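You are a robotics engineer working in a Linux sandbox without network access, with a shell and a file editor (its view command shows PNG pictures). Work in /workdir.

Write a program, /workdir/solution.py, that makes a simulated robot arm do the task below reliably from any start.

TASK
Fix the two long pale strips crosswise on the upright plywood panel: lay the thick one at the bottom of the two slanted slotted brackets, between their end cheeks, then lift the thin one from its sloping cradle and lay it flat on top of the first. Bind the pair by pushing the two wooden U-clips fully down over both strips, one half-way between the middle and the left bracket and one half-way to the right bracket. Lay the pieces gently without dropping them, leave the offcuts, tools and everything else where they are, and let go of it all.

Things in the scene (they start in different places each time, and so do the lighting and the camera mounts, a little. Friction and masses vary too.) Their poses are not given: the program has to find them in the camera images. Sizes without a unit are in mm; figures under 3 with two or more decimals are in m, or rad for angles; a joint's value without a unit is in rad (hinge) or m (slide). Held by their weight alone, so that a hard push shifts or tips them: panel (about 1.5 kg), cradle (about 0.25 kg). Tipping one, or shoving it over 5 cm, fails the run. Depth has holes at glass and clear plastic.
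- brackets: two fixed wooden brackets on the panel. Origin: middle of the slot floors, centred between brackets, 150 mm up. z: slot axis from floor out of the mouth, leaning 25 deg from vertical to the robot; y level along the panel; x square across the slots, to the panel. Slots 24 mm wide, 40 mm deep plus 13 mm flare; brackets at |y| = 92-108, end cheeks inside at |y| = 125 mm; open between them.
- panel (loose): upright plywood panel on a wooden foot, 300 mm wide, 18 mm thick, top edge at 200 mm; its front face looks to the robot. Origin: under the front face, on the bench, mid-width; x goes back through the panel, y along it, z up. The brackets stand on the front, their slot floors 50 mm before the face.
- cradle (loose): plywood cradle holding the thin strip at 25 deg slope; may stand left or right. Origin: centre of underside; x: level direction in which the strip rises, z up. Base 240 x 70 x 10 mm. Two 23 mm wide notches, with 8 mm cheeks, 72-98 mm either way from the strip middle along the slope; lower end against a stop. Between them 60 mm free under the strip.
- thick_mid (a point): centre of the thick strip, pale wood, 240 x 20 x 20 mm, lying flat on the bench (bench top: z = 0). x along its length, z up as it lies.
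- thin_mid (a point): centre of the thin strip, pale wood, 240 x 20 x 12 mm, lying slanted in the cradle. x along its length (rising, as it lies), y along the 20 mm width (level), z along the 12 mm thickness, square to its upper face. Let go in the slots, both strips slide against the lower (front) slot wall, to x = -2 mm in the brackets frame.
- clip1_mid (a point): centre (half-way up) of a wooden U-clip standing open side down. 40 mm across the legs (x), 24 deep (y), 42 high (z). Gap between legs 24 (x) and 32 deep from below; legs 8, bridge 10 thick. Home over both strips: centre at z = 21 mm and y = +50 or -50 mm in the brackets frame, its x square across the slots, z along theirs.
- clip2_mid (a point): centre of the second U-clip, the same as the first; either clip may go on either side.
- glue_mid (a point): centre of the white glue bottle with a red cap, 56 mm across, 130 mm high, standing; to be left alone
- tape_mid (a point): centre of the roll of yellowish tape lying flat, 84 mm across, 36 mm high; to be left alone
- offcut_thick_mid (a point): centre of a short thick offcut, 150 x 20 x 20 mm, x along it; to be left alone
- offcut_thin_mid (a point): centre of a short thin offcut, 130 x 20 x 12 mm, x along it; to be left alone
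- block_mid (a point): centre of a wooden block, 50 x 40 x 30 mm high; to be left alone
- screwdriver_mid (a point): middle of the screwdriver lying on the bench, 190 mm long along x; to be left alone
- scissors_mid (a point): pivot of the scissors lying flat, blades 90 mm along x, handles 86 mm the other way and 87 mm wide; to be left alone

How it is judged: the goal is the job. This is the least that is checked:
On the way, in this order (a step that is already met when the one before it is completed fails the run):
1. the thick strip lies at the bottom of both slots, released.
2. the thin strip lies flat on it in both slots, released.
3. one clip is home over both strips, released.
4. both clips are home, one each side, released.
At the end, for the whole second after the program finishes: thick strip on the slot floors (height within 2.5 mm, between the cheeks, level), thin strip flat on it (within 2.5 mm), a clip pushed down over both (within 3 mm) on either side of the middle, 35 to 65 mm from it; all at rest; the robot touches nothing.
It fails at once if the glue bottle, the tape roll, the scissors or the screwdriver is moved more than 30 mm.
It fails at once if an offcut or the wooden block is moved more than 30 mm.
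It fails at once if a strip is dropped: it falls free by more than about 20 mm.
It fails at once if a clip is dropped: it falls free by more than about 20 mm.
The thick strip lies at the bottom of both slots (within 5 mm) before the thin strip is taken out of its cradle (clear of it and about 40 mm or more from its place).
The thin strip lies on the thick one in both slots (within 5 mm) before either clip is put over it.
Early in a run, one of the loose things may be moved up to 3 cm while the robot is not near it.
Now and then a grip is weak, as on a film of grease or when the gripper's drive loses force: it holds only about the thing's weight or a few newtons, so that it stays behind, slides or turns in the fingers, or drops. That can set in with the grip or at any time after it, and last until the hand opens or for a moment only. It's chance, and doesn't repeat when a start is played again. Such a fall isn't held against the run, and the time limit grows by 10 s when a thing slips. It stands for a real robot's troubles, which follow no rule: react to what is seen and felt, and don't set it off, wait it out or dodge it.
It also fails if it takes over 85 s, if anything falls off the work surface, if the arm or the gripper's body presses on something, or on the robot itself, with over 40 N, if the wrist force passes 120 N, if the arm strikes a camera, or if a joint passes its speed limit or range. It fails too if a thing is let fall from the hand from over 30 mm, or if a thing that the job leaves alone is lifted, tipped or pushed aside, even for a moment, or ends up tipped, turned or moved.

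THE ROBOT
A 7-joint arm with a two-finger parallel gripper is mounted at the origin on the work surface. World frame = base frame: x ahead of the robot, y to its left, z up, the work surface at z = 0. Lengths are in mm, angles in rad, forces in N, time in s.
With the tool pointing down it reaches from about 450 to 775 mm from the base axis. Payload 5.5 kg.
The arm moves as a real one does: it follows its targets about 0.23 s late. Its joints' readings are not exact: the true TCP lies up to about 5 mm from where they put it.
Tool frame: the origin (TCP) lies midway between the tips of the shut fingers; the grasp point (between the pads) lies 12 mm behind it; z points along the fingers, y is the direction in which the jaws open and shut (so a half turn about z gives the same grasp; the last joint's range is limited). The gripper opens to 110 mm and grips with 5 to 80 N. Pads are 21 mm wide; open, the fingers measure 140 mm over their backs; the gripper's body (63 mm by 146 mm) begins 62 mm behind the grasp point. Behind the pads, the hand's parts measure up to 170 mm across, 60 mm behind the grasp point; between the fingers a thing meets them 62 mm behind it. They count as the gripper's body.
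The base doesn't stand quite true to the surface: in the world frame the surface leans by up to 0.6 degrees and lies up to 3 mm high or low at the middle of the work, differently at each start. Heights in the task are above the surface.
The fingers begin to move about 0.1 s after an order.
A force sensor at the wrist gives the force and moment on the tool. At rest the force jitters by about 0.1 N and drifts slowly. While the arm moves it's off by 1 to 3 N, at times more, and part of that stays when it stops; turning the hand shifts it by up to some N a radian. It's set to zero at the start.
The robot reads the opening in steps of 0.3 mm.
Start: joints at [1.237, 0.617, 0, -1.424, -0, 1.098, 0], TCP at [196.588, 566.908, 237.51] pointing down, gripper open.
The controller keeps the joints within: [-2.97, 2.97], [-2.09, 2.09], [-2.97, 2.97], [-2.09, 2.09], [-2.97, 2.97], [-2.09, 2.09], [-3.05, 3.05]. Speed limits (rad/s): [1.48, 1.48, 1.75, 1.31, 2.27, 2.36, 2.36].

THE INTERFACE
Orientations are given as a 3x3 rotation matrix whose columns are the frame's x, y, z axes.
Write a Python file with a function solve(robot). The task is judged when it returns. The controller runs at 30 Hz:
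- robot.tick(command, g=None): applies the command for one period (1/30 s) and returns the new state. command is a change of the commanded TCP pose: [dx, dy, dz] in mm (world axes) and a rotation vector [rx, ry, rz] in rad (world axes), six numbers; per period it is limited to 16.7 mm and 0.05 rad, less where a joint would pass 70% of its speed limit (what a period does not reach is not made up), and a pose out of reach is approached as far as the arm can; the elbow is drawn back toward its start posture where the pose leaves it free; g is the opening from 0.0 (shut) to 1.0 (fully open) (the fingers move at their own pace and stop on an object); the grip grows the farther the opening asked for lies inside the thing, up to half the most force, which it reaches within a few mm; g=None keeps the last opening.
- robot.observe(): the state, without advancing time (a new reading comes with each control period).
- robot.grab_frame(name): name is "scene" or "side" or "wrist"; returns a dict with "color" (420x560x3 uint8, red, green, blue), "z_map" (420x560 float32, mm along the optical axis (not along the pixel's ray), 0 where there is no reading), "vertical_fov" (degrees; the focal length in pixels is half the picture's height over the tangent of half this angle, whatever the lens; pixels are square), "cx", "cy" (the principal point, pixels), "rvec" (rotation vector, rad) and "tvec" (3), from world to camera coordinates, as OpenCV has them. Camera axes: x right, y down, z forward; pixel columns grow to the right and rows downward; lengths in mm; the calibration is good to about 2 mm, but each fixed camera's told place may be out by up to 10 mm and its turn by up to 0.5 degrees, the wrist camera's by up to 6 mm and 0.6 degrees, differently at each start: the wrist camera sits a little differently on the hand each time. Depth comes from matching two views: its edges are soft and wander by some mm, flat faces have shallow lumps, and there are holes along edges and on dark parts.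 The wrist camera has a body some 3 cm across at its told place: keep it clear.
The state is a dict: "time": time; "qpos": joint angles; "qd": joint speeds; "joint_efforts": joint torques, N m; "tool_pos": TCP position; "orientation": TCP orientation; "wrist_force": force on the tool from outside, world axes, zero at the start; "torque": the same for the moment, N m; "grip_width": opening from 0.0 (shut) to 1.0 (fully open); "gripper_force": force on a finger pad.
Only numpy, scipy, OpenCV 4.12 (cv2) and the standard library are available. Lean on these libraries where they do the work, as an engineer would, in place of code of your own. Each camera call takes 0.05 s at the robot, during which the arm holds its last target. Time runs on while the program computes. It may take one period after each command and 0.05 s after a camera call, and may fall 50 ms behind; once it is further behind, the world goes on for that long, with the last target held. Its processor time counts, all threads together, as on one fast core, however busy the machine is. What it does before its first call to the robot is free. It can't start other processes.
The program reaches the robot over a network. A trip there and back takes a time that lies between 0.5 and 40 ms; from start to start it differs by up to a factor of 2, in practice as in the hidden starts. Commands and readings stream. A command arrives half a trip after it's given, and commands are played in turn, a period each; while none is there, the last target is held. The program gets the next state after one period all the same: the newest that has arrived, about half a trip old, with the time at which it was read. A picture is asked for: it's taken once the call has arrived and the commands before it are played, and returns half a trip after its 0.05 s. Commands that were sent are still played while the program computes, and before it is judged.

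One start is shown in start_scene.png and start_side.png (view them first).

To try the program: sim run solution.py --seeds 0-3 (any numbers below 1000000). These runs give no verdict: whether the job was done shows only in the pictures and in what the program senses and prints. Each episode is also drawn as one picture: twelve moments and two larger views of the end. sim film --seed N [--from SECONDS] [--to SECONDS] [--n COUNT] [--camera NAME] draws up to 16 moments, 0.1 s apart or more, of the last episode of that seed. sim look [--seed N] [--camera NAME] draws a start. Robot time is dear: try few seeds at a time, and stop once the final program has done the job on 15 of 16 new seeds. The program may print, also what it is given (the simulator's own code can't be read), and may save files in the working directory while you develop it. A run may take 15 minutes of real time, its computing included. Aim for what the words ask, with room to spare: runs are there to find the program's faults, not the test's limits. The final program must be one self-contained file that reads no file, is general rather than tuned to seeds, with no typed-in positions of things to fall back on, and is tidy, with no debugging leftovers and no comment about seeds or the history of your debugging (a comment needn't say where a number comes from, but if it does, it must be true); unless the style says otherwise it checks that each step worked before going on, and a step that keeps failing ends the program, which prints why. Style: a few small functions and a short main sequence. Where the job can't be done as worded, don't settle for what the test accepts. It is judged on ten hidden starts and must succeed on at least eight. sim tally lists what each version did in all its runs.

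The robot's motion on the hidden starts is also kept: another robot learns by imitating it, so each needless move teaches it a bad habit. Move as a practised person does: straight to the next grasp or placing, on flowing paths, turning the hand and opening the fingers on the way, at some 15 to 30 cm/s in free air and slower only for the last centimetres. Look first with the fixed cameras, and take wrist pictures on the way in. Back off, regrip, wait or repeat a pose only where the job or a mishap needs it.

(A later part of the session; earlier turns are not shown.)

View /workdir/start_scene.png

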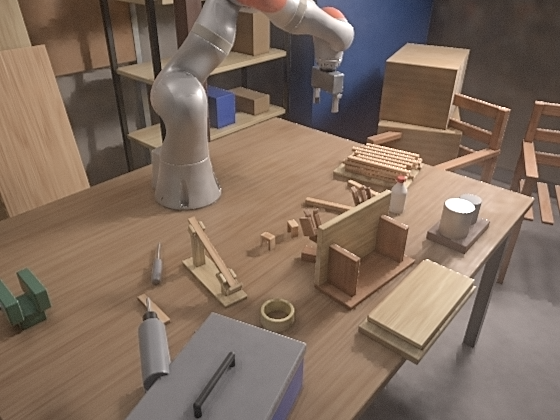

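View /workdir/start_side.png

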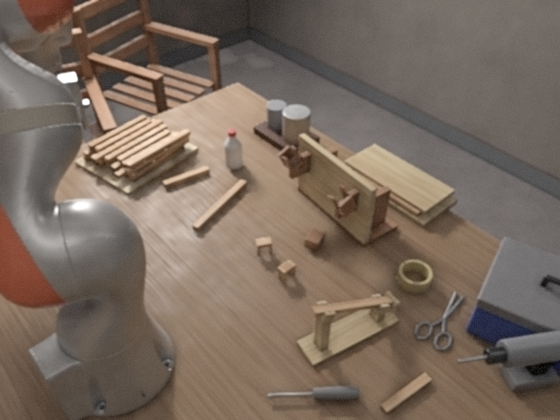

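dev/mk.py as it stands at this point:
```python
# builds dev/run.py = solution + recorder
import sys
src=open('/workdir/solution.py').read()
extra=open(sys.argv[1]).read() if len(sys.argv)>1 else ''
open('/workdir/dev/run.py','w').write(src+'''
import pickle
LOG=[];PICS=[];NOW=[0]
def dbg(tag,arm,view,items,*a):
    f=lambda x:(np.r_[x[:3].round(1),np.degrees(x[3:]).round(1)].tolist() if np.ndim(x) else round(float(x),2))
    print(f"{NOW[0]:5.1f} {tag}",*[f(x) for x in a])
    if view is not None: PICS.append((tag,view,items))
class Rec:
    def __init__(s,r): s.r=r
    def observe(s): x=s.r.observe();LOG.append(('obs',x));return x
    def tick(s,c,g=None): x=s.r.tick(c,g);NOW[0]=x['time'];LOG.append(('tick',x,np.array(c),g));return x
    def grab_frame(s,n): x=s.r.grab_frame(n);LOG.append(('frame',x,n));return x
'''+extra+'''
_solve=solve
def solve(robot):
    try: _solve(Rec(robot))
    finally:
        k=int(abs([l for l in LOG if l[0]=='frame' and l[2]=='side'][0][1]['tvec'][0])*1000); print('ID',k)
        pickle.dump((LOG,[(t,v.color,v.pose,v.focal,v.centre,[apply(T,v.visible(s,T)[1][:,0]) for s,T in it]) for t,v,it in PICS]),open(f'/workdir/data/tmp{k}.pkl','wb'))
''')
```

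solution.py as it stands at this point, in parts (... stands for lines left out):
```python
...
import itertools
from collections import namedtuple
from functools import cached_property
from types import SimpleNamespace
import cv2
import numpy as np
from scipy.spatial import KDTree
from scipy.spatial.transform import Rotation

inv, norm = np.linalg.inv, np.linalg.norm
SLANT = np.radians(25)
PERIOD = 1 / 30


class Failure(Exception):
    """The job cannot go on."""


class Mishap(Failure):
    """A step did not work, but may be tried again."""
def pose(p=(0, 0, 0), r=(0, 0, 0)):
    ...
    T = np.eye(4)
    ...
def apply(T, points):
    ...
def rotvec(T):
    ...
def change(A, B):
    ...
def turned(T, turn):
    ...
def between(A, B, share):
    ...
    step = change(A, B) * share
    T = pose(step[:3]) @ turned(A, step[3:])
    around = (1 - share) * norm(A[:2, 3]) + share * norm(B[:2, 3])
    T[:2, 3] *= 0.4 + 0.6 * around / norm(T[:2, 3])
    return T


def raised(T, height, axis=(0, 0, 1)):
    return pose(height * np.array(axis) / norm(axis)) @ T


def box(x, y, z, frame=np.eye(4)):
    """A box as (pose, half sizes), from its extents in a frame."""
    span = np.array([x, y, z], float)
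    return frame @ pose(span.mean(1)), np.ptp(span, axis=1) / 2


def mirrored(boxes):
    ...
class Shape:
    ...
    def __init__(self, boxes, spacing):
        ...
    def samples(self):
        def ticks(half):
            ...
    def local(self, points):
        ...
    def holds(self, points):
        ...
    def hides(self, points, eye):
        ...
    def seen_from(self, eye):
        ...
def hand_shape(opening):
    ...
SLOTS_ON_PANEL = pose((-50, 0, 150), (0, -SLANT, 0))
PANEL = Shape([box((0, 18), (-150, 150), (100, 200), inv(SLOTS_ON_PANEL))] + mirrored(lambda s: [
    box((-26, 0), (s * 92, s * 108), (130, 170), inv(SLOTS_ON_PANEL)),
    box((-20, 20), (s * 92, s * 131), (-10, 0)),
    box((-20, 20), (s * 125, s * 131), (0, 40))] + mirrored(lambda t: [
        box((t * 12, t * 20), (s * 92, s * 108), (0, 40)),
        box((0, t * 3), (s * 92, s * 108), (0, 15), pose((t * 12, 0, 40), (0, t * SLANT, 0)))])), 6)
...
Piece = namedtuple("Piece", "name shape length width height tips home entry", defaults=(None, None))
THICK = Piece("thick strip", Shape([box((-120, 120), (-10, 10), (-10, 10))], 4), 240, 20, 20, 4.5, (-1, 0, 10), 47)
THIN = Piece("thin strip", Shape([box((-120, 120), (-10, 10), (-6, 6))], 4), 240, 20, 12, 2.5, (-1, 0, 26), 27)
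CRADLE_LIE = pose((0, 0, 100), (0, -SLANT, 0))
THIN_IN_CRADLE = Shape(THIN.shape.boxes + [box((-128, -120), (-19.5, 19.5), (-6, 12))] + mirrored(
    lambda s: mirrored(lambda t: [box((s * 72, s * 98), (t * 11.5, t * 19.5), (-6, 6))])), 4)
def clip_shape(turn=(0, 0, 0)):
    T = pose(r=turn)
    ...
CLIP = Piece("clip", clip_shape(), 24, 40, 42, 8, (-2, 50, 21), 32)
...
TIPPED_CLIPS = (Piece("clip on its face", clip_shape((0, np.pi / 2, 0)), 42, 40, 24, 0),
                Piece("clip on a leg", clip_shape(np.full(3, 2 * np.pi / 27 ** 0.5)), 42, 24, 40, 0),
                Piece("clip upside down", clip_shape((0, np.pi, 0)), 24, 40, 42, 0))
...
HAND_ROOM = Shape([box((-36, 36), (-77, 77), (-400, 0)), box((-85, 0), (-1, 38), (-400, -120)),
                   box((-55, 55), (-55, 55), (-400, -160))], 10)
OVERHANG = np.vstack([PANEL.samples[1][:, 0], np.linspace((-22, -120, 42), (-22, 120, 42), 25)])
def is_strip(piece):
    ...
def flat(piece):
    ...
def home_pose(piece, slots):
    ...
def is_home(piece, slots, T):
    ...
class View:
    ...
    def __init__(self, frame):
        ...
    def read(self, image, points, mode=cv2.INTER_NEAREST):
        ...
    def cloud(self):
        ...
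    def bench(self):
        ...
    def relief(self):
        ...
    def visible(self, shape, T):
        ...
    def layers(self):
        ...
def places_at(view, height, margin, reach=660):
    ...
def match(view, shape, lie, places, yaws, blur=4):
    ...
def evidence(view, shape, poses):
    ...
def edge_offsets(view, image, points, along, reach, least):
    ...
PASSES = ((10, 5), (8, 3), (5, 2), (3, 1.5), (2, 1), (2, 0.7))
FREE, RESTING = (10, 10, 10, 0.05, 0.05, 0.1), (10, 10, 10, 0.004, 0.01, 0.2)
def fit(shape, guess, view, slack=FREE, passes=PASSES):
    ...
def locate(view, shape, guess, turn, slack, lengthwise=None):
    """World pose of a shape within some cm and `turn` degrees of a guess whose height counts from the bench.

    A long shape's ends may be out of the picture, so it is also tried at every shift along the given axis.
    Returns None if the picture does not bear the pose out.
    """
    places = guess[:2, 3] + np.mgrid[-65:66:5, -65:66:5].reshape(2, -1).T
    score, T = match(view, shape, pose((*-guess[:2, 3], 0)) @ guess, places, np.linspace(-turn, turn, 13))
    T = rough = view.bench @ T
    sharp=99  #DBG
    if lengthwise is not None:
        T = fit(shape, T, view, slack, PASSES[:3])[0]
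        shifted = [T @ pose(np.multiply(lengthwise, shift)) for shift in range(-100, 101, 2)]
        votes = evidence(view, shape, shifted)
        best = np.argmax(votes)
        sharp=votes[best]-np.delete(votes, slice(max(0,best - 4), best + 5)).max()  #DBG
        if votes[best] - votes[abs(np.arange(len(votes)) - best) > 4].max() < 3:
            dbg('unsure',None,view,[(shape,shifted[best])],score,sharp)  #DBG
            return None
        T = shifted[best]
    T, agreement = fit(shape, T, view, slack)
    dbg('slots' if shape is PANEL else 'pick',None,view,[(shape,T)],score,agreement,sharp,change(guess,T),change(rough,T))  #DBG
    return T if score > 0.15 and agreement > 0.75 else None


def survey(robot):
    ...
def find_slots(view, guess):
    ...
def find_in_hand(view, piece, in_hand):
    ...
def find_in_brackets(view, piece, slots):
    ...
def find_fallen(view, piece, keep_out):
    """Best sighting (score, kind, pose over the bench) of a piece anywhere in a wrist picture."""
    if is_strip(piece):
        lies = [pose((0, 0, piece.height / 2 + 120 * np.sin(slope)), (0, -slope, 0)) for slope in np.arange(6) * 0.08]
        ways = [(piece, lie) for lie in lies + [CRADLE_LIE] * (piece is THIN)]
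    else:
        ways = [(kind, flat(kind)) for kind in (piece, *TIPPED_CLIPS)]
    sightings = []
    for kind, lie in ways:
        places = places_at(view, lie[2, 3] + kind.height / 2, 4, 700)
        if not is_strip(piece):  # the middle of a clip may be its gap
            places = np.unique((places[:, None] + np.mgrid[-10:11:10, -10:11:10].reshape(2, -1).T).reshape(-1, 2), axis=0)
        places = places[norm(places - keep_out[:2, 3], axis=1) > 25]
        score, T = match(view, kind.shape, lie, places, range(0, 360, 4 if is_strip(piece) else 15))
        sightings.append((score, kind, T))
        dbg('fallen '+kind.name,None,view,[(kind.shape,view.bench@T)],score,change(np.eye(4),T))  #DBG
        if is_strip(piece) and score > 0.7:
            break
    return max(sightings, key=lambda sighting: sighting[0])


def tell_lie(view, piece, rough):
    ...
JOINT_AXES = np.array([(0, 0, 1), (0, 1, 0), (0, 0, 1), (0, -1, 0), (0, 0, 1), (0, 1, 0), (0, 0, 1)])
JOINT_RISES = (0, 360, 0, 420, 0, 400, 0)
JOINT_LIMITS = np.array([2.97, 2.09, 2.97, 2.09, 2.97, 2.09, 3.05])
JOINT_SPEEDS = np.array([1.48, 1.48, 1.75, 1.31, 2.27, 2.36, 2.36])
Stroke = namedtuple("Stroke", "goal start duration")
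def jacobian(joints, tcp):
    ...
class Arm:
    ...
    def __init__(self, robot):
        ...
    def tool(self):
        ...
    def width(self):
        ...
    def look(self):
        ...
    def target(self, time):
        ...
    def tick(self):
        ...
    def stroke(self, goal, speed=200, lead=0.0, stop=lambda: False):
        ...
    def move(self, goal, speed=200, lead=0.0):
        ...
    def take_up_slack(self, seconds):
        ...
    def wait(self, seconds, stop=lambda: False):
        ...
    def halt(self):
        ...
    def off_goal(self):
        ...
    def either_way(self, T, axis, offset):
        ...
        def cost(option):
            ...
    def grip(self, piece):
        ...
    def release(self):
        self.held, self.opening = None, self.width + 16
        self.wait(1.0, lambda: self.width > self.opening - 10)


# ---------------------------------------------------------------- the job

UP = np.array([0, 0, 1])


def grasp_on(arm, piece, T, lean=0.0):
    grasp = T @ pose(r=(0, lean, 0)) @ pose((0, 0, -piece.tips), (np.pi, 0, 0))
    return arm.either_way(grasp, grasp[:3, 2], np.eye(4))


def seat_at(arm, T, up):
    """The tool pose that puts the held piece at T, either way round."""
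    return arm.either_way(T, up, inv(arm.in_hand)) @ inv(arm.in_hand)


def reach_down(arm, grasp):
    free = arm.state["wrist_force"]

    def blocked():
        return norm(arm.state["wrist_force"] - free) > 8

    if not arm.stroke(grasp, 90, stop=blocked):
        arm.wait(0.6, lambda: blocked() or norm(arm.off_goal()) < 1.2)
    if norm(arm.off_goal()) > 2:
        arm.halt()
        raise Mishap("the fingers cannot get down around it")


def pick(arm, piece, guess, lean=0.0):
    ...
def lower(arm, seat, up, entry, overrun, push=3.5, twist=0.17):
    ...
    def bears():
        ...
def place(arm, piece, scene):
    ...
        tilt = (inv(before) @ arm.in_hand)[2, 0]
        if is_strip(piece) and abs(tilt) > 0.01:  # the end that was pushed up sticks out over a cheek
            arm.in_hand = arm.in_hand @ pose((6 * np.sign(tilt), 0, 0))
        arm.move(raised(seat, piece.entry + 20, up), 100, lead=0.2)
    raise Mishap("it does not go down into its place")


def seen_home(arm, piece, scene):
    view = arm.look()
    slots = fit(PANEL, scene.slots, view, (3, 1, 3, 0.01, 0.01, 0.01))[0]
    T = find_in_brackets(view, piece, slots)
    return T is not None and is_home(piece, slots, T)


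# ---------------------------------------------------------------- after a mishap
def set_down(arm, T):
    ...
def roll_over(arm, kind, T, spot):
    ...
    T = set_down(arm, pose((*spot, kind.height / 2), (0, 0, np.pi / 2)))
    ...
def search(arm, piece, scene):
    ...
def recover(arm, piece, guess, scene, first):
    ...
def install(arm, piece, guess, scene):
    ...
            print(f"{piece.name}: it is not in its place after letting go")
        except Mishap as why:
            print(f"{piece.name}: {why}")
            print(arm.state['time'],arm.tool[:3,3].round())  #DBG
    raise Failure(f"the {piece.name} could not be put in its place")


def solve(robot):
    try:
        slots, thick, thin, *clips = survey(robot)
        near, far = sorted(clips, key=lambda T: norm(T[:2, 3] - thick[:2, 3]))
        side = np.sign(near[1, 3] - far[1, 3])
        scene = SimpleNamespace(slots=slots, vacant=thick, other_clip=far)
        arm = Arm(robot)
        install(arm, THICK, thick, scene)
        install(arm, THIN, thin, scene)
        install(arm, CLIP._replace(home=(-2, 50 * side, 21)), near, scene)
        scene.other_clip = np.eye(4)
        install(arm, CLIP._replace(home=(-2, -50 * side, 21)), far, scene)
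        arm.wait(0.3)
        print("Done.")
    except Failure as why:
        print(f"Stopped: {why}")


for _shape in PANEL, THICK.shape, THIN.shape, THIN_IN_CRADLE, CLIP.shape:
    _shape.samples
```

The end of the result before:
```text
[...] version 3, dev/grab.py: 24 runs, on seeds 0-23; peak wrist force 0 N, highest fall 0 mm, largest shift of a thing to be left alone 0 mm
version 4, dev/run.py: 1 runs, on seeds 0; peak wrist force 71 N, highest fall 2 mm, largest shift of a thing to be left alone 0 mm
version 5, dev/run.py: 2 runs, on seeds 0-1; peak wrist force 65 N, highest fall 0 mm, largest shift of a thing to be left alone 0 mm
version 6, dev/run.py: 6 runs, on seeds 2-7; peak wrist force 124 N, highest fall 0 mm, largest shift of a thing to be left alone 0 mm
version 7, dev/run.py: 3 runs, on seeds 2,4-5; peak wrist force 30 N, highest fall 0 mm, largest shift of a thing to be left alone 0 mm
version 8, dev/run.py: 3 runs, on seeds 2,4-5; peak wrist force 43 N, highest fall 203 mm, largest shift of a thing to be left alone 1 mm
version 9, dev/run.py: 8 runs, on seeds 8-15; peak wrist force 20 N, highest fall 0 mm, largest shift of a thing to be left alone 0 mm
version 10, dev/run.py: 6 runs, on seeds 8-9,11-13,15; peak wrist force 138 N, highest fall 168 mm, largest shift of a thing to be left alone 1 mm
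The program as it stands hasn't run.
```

```bash
cd /workdir && cat dev/co3.py dev/load.py; python3 dev/co3.py 8 9 10 11 12 13 14 15 2>&1 | tail -40; ls data
```

```text
from load import *
D=[View(pickle.load(open(f'../data/start{k}.pkl','rb'))[1]['side']) for k in range(24)]
D+=[View([l[1] for l in pickle.load(open(f'../data/run{k}.pkl','rb'))[0] if l[0]=='frame'][0]) for k in range(16)]
CR=[match(v, THIN_IN_CRADLE, CRADLE_LIE, places_at(v, 100, 20), range(120, 241, 5), 12)[1] for v in D]
def run(a):
  th,rad,bl,h,mg=a;M=[];W=[]
  for v,cr in zip(D,CR):
    p=apply(inv(v.bench),v.cloud)
    tall = KDTree(np.vstack([p[p[:, 2] > th], apply(cr, THIN.shape.samples[0][:, 0])])[:, :2])
    pl=places_at(v,h,mg);pl=pl[tall.query(pl,distance_upper_bound=rad)[0]>rad]
    c=lambda pl:match(v,CLIP.shape,pose((0,0,h-21)),pl,range(0,180,20),bl)
    a_=(abs(pl[:,0]-465)<65)&(abs(pl[:,1]-80)<75);b=(abs(pl[:,0]-465)<65)&(abs(pl[:,1]+75)<75);o=c(pl[~a_&~b])
    M.append(min(c(pl[a_])[0],c(pl[b])[0])-o[0]);W.append(o[1][:2,3].round().tolist())
  i=np.argsort(M)[:3];print(a,np.sort(M)[:5].round(2),i,[W[j] for j in i],flush=True)
import multiprocessing as mp
mp.get_context('fork').Pool(4).map(run,list(itertools.product((60,),(60,),(7,9,12),(42,44,46),(8,11,14))))
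import sys;sys.path.insert(0,'/workdir')
import solution
from solution import *
import pickle,time
solution.dbg=lambda *a:None
def views(k):
    L,P=pickle.load(open(f'/workdir/data/run{k}.pkl','rb'));out=[]
    class R:
        def observe(s): return [l[1] for l in L if l[0]=='obs'][0]
        def grab_frame(s,n): return [l[1] for l in L if l[0]=='frame' and l[2]=='wrist'][0]
    arm=Arm(R())
    for t,c,T,f,ce,its in P:
        for l in L:
            if l[0]=='tick': st=l[1]
            if l[0]=='frame' and np.array_equal(l[1]['color'][::9,::9],c[::9,::9]): break
        v=View(l[1]);v.tool=v.pose@inv(arm.told_mount);v.pose=T;v.hand=hand_shape(st['grip_width']*110+2);v.state=st;out.append((t,v))
    return out,L
def survey_of(L):
    class R:
        def grab_frame(s,n): return [l[1] for l in L if l[0]=='frame' and l[2]=='side'][0]
    return survey(R())
Traceback (most recent call last):
  File "/workdir/dev/co3.py", line 2, in <module>
    D=[View(pickle.load(open(f'../data/start{k}.pkl','rb'))[1]['side']) for k in range(24)]
                        ~~~~^^^^^^^^^^^^^^^^^^^^^^^^^^^^^^
FileNotFoundError: [Errno 2] No such file or directory: '../data/start0.pkl'
ex0.pkl
run0.pkl
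run1.pkl
run10.pkl
run11.pkl
run12.pkl
run13.pkl
run14.pkl
run15.pkl
run2.pkl
run3.pkl
run4.pkl
run5.pkl
run6.pkl
run7.pkl
run8.pkl
run9.pkl
start0.pkl
start1.pkl
start10.pkl
start11.pkl
start12.pkl
start13.pkl
start14.pkl
start15.pkl
start16.pkl
start17.pkl
start18.pkl
start19.pkl
start2.pkl
start20.pkl
start21.pkl
start22.pkl
start23.pkl
start3.pkl
start4.pkl
start5.pkl
start6.pkl
start7.pkl
start8.pkl
start9.pkl
```

```bash
cd /workdir/dev && cat > lat.py <<'E'
from load import *
for k in (1,2,3,4,5,6,7,8,9,10,11,12,13,14,15):
    try: V,L=views(k)
    except Exception as e: print(k,e); continue
    ticks=[l[1] for l in L if l[0]=='tick']
    seats=[l for l in L if l[0]=='seat']
    for _,t0,seat,up in seats[2:]:
        S=[s for s in ticks if t0<=s['time']<t0+2.2]
        h=np.array([(s['tool_pos']-seat[:3,3])@up for s in S]); f=np.array([s['wrist_force']@seat[:3,1] for s in S]); y=np.array([(s['tool_pos']-seat[:3,3])@seat[:3,1] for s in S])
        i=np.argmin(h); a=(h[:i]>33); b=(h[:i]<20)
        if a.sum() and b.sum():
            print(k,'tooly.x',seat[0,1].round(2),'df',(f[:i][b].mean()-f[:i][a].mean()).round(2),'max',abs(f[:i]-f[:i][a].mean()).max().round(2),'y at 32',y[np.argmin(abs(h[:i]-32))].round(2),'y end',y[i].round(2),'h',h[i].round(1))
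E
python3 lat.py
```

```text
1 tooly.x -0.9 df 0.23 max 0.76 y at 32 -0.05 y end 0.01 h -2.9
1 tooly.x -0.9 df 0.27 max 0.62 y at 32 -0.06 y end -0.55 h 1.1
2 tooly.x -1.0 df 0.15 max 2.41 y at 32 -0.14 y end -0.1 h -0.4
2 tooly.x -1.0 df 0.08 max 3.41 y at 32 -0.14 y end 0.44 h 2.1
2 tooly.x 0.9 df 0.01 max 3.08 y at 32 -0.33 y end -0.76 h 0.4
2 tooly.x 0.9 df -0.02 max 3.06 y at 32 -0.34 y end -0.77 h 0.6
3 tooly.x -0.85 df 0.38 max 2.41 y at 32 -0.02 y end -0.41 h 0.0
3 tooly.x -0.85 df 0.22 max 1.08 y at 32 -0.03 y end -0.6 h 0.5
4 tooly.x -0.9 df 0.37 max 3.5 y at 32 -0.05 y end -0.23 h 0.5
4 tooly.x -0.9 df 0.32 max 1.61 y at 32 -0.03 y end -0.3 h 1.1
5 tooly.x 0.9 df -0.24 max 1.6 y at 32 0.05 y end 0.34 h 0.6
5 tooly.x 0.9 df -0.24 max 1.62 y at 32 0.06 y end 0.23 h 0.8
7 tooly.x -0.9 df 0.02 max 1.03 y at 32 -0.02 y end -0.59 h -0.0
7 tooly.x -0.89 df 0.16 max 1.7 y at 32 -0.03 y end -0.61 h 0.6
9 tooly.x 0.91 df -0.14 max 0.92 y at 32 0.06 y end 0.49 h 0.0
10 tooly.x 0.9 df -0.21 max 0.52 y at 32 0.05 y end -0.01 h -1.8
10 tooly.x 0.9 df -0.24 max 0.68 y at 32 0.06 y end -0.02 h -1.8
11 tooly.x -0.89 df -1.66 max 6.82 y at 32 -0.04 y end -1.63 h 3.8
11 tooly.x -0.89 df 0.14 max 1.39 y at 32 -0.07 y end -0.29 h -1.2
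12 tooly.x -0.9 df 0.06 max 1.96 y at 32 -0.01 y end -0.36 h 0.5
12 tooly.x -0.9 df 0.22 max 1.2 y at 32 -0.05 y end -0.4 h -0.3
13 tooly.x 0.91 df -0.07 max 1.53 y at 32 0.05 y end 0.48 h 0.5
14 tooly.x -0.89 df 0.41 max 0.82 y at 32 -0.04 y end 0.01 h -1.8
14 tooly.x -0.89 df 0.35 max 0.61 y at 32 -0.05 y end 0.03 h -1.8
15 tooly.x 0.9 df -0.24 max 1.46 y at 32 0.04 y end 0.47 h 0.2
15 tooly.x 0.9 df -0.19 max 1.4 y at 32 0.04 y end 0.35 h 0.9
```

```bash
cd /workdir && python3 - <<'E'
s=open('dev/solution_dbg.py').read()
def rep(a,b):
    global s
    assert s.count(a)==1,a
    s=s.replace(a,b)
rep("T = rough = view.bench @ T","T = view.bench @ T\n    rough=T  #DBG")
rep("\nUP = np.array([0, 0, 1])\n\n\n","\n")
rep("PERIOD = 1 / 30\n","PERIOD = 1 / 30\nUP = np.array([0, 0, 1])\n")
rep("def raised(T, height, axis=(0, 0, 1)):","def raised(T, height, axis=UP):")
rep("""            places = np.unique((places[:, None] + np.mgrid[-10:11:10, -10:11:10].reshape(2, -1).T).reshape(-1, 2), axis=0)
""","""            places = np.unique((places[:, None] + grid(10, 10)).reshape(-1, 2), axis=0)
""")
rep("    places = guess[:2, 3] + np.mgrid[-65:66:5, -65:66:5].reshape(2, -1).T\n","    places = guess[:2, 3] + grid(65, 5)\n")
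rep("def box(x, y, z,","""def grid(reach, step):
    \"\"\"A square of level shifts around zero.\"\"\"
    return np.mgrid[-reach:reach + 1:step, -reach:reach + 1:step].reshape(2, -1).T


def box(x, y, z,""")
rep("""for _shape in PANEL, THICK.shape, THIN.shape, THIN_IN_CRADLE, CLIP.shape:
    _shape.samples
""","")
s=s.rstrip()+"\n"
rep("""def solve(robot):
    try:
""","""def solve(robot):
    for shape in THICK.shape, THIN.shape, THIN_IN_CRADLE, CLIP.shape:
        shape.samples  # worked out now, before the robot's clock starts
    try:
""")
rep("scene.other_clip = np.eye(4)\n","scene.other_clip = np.eye(4)  # none is left on the bench to mistake a fallen one for\n")
rep('''def reach_down(arm, grasp):
''','''def reach_down(arm, grasp):
    """Lower the open fingers around a piece, stopping if they meet something."""
''')
rep('''def seen_home(arm, piece, scene):
''','''def seen_home(arm, piece, scene):
    """Whether a wrist picture shows the released piece in its place."""
''')
rep('''def grasp_on(arm, piece, T, lean=0.0):
''','''def grasp_on(arm, piece, T, lean=0.0):
    """The tool pose that grips a piece at T across its middle."""
''')
open('dev/solution_dbg.py','w').write(s)
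open('solution.py','w').write(''.join(l for l in s.splitlines(True) if '#DBG' not in l))
E
sed -i "s#open('/workdir/solution.py')#open('/workdir/dev/solution_dbg.py')#" dev/mk.py
python3 -c "import solution"; python3 -m pyflakes solution.py 2>&1 | head; awk 'length>120{print FILENAME": "FNR}' solution.py; grep -n -i 'dbg\|LOG\|seed' solution.py; wc -l solution.py
python3 - <<'E'
import re,ast,collections
s=open('/workdir/solution.py').read()
c=collections.Counter(re.findall(r'[A-Za-z_]\w*',s))
t=ast.parse(s)
for n in ast.walk(t):
    nm=n.name if isinstance(n,(ast.FunctionDef,ast.ClassDef)) else n.id if isinstance(n,ast.Name) and isinstance(n.ctx,ast.Store) else n.attr if isinstance(n,ast.Attribute) and isinstance(n.ctx,ast.Store) else None
    if nm and c[nm]<2: print('unused',nm)
E
sed -n '/the job$/,+6p' solution.py
```

```bash
cd /workdir && sim run solution.py --seeds 100-103
```

```text
780 solution.py
# ---------------------------------------------------------------- the job

def grasp_on(arm, piece, T, lean=0.0):
    """The tool pose that grips a piece at T across its middle."""
    grasp = T @ pose(r=(0, lean, 0)) @ pose((0, 0, -piece.tips), (np.pi, 0, 0))
    return arm.either_way(grasp, grasp[:3, 2], np.eye(4))
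```

```text
seed 100: ran (34.18 s, 0.12 s of it while the program computed)
  peaks (forces smoothed over 0.04 s; joint_speed as a share of its limit): {'wrist_N': 17.78, 'joint_speed': 0.53}
  printed:
    Done.
seed 101: ran (39.15 s, 0.16 s of it while the program computed)
  peaks (forces smoothed over 0.04 s; joint_speed as a share of its limit): {'wrist_N': 16.29, 'joint_speed': 0.49}
  printed:
    clip: it slipped out of the fingers
    Done.
seed 102: ran (53.63 s, 0.11 s of it while the program computed)
  peaks (forces smoothed over 0.04 s; joint_speed as a share of its limit): {'wrist_N': 31.27, 'joint_speed': 0.6}
  printed:
    thick strip: it stopped short, lining it up again
    thick strip: it stopped short, lining it up again
    thick strip: it stopped short, lining it up again
    thick strip: it does not go down into its place
    thin strip: it slipped out of the fingers
    Done.
seed 103: ran (39.4 s, 0.12 s of it while the program computed)
  peaks (forces smoothed over 0.04 s; joint_speed as a share of its limit): {'wrist_N': 21.89, 'joint_speed': 0.51}
  printed:
    Done.
seed 100 drawn, picture: /workdir/pics/film_62_100.png
seed 101 drawn, picture: /workdir/pics/film_62_101.png
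seed 102 drawn, picture: /workdir/pics/film_62_102.png
seed 103 drawn, picture: /workdir/pics/film_62_103.png
4 run
```

View /workdir/pics/film_62_102.png

View /workdir/pics/film_62_101.png

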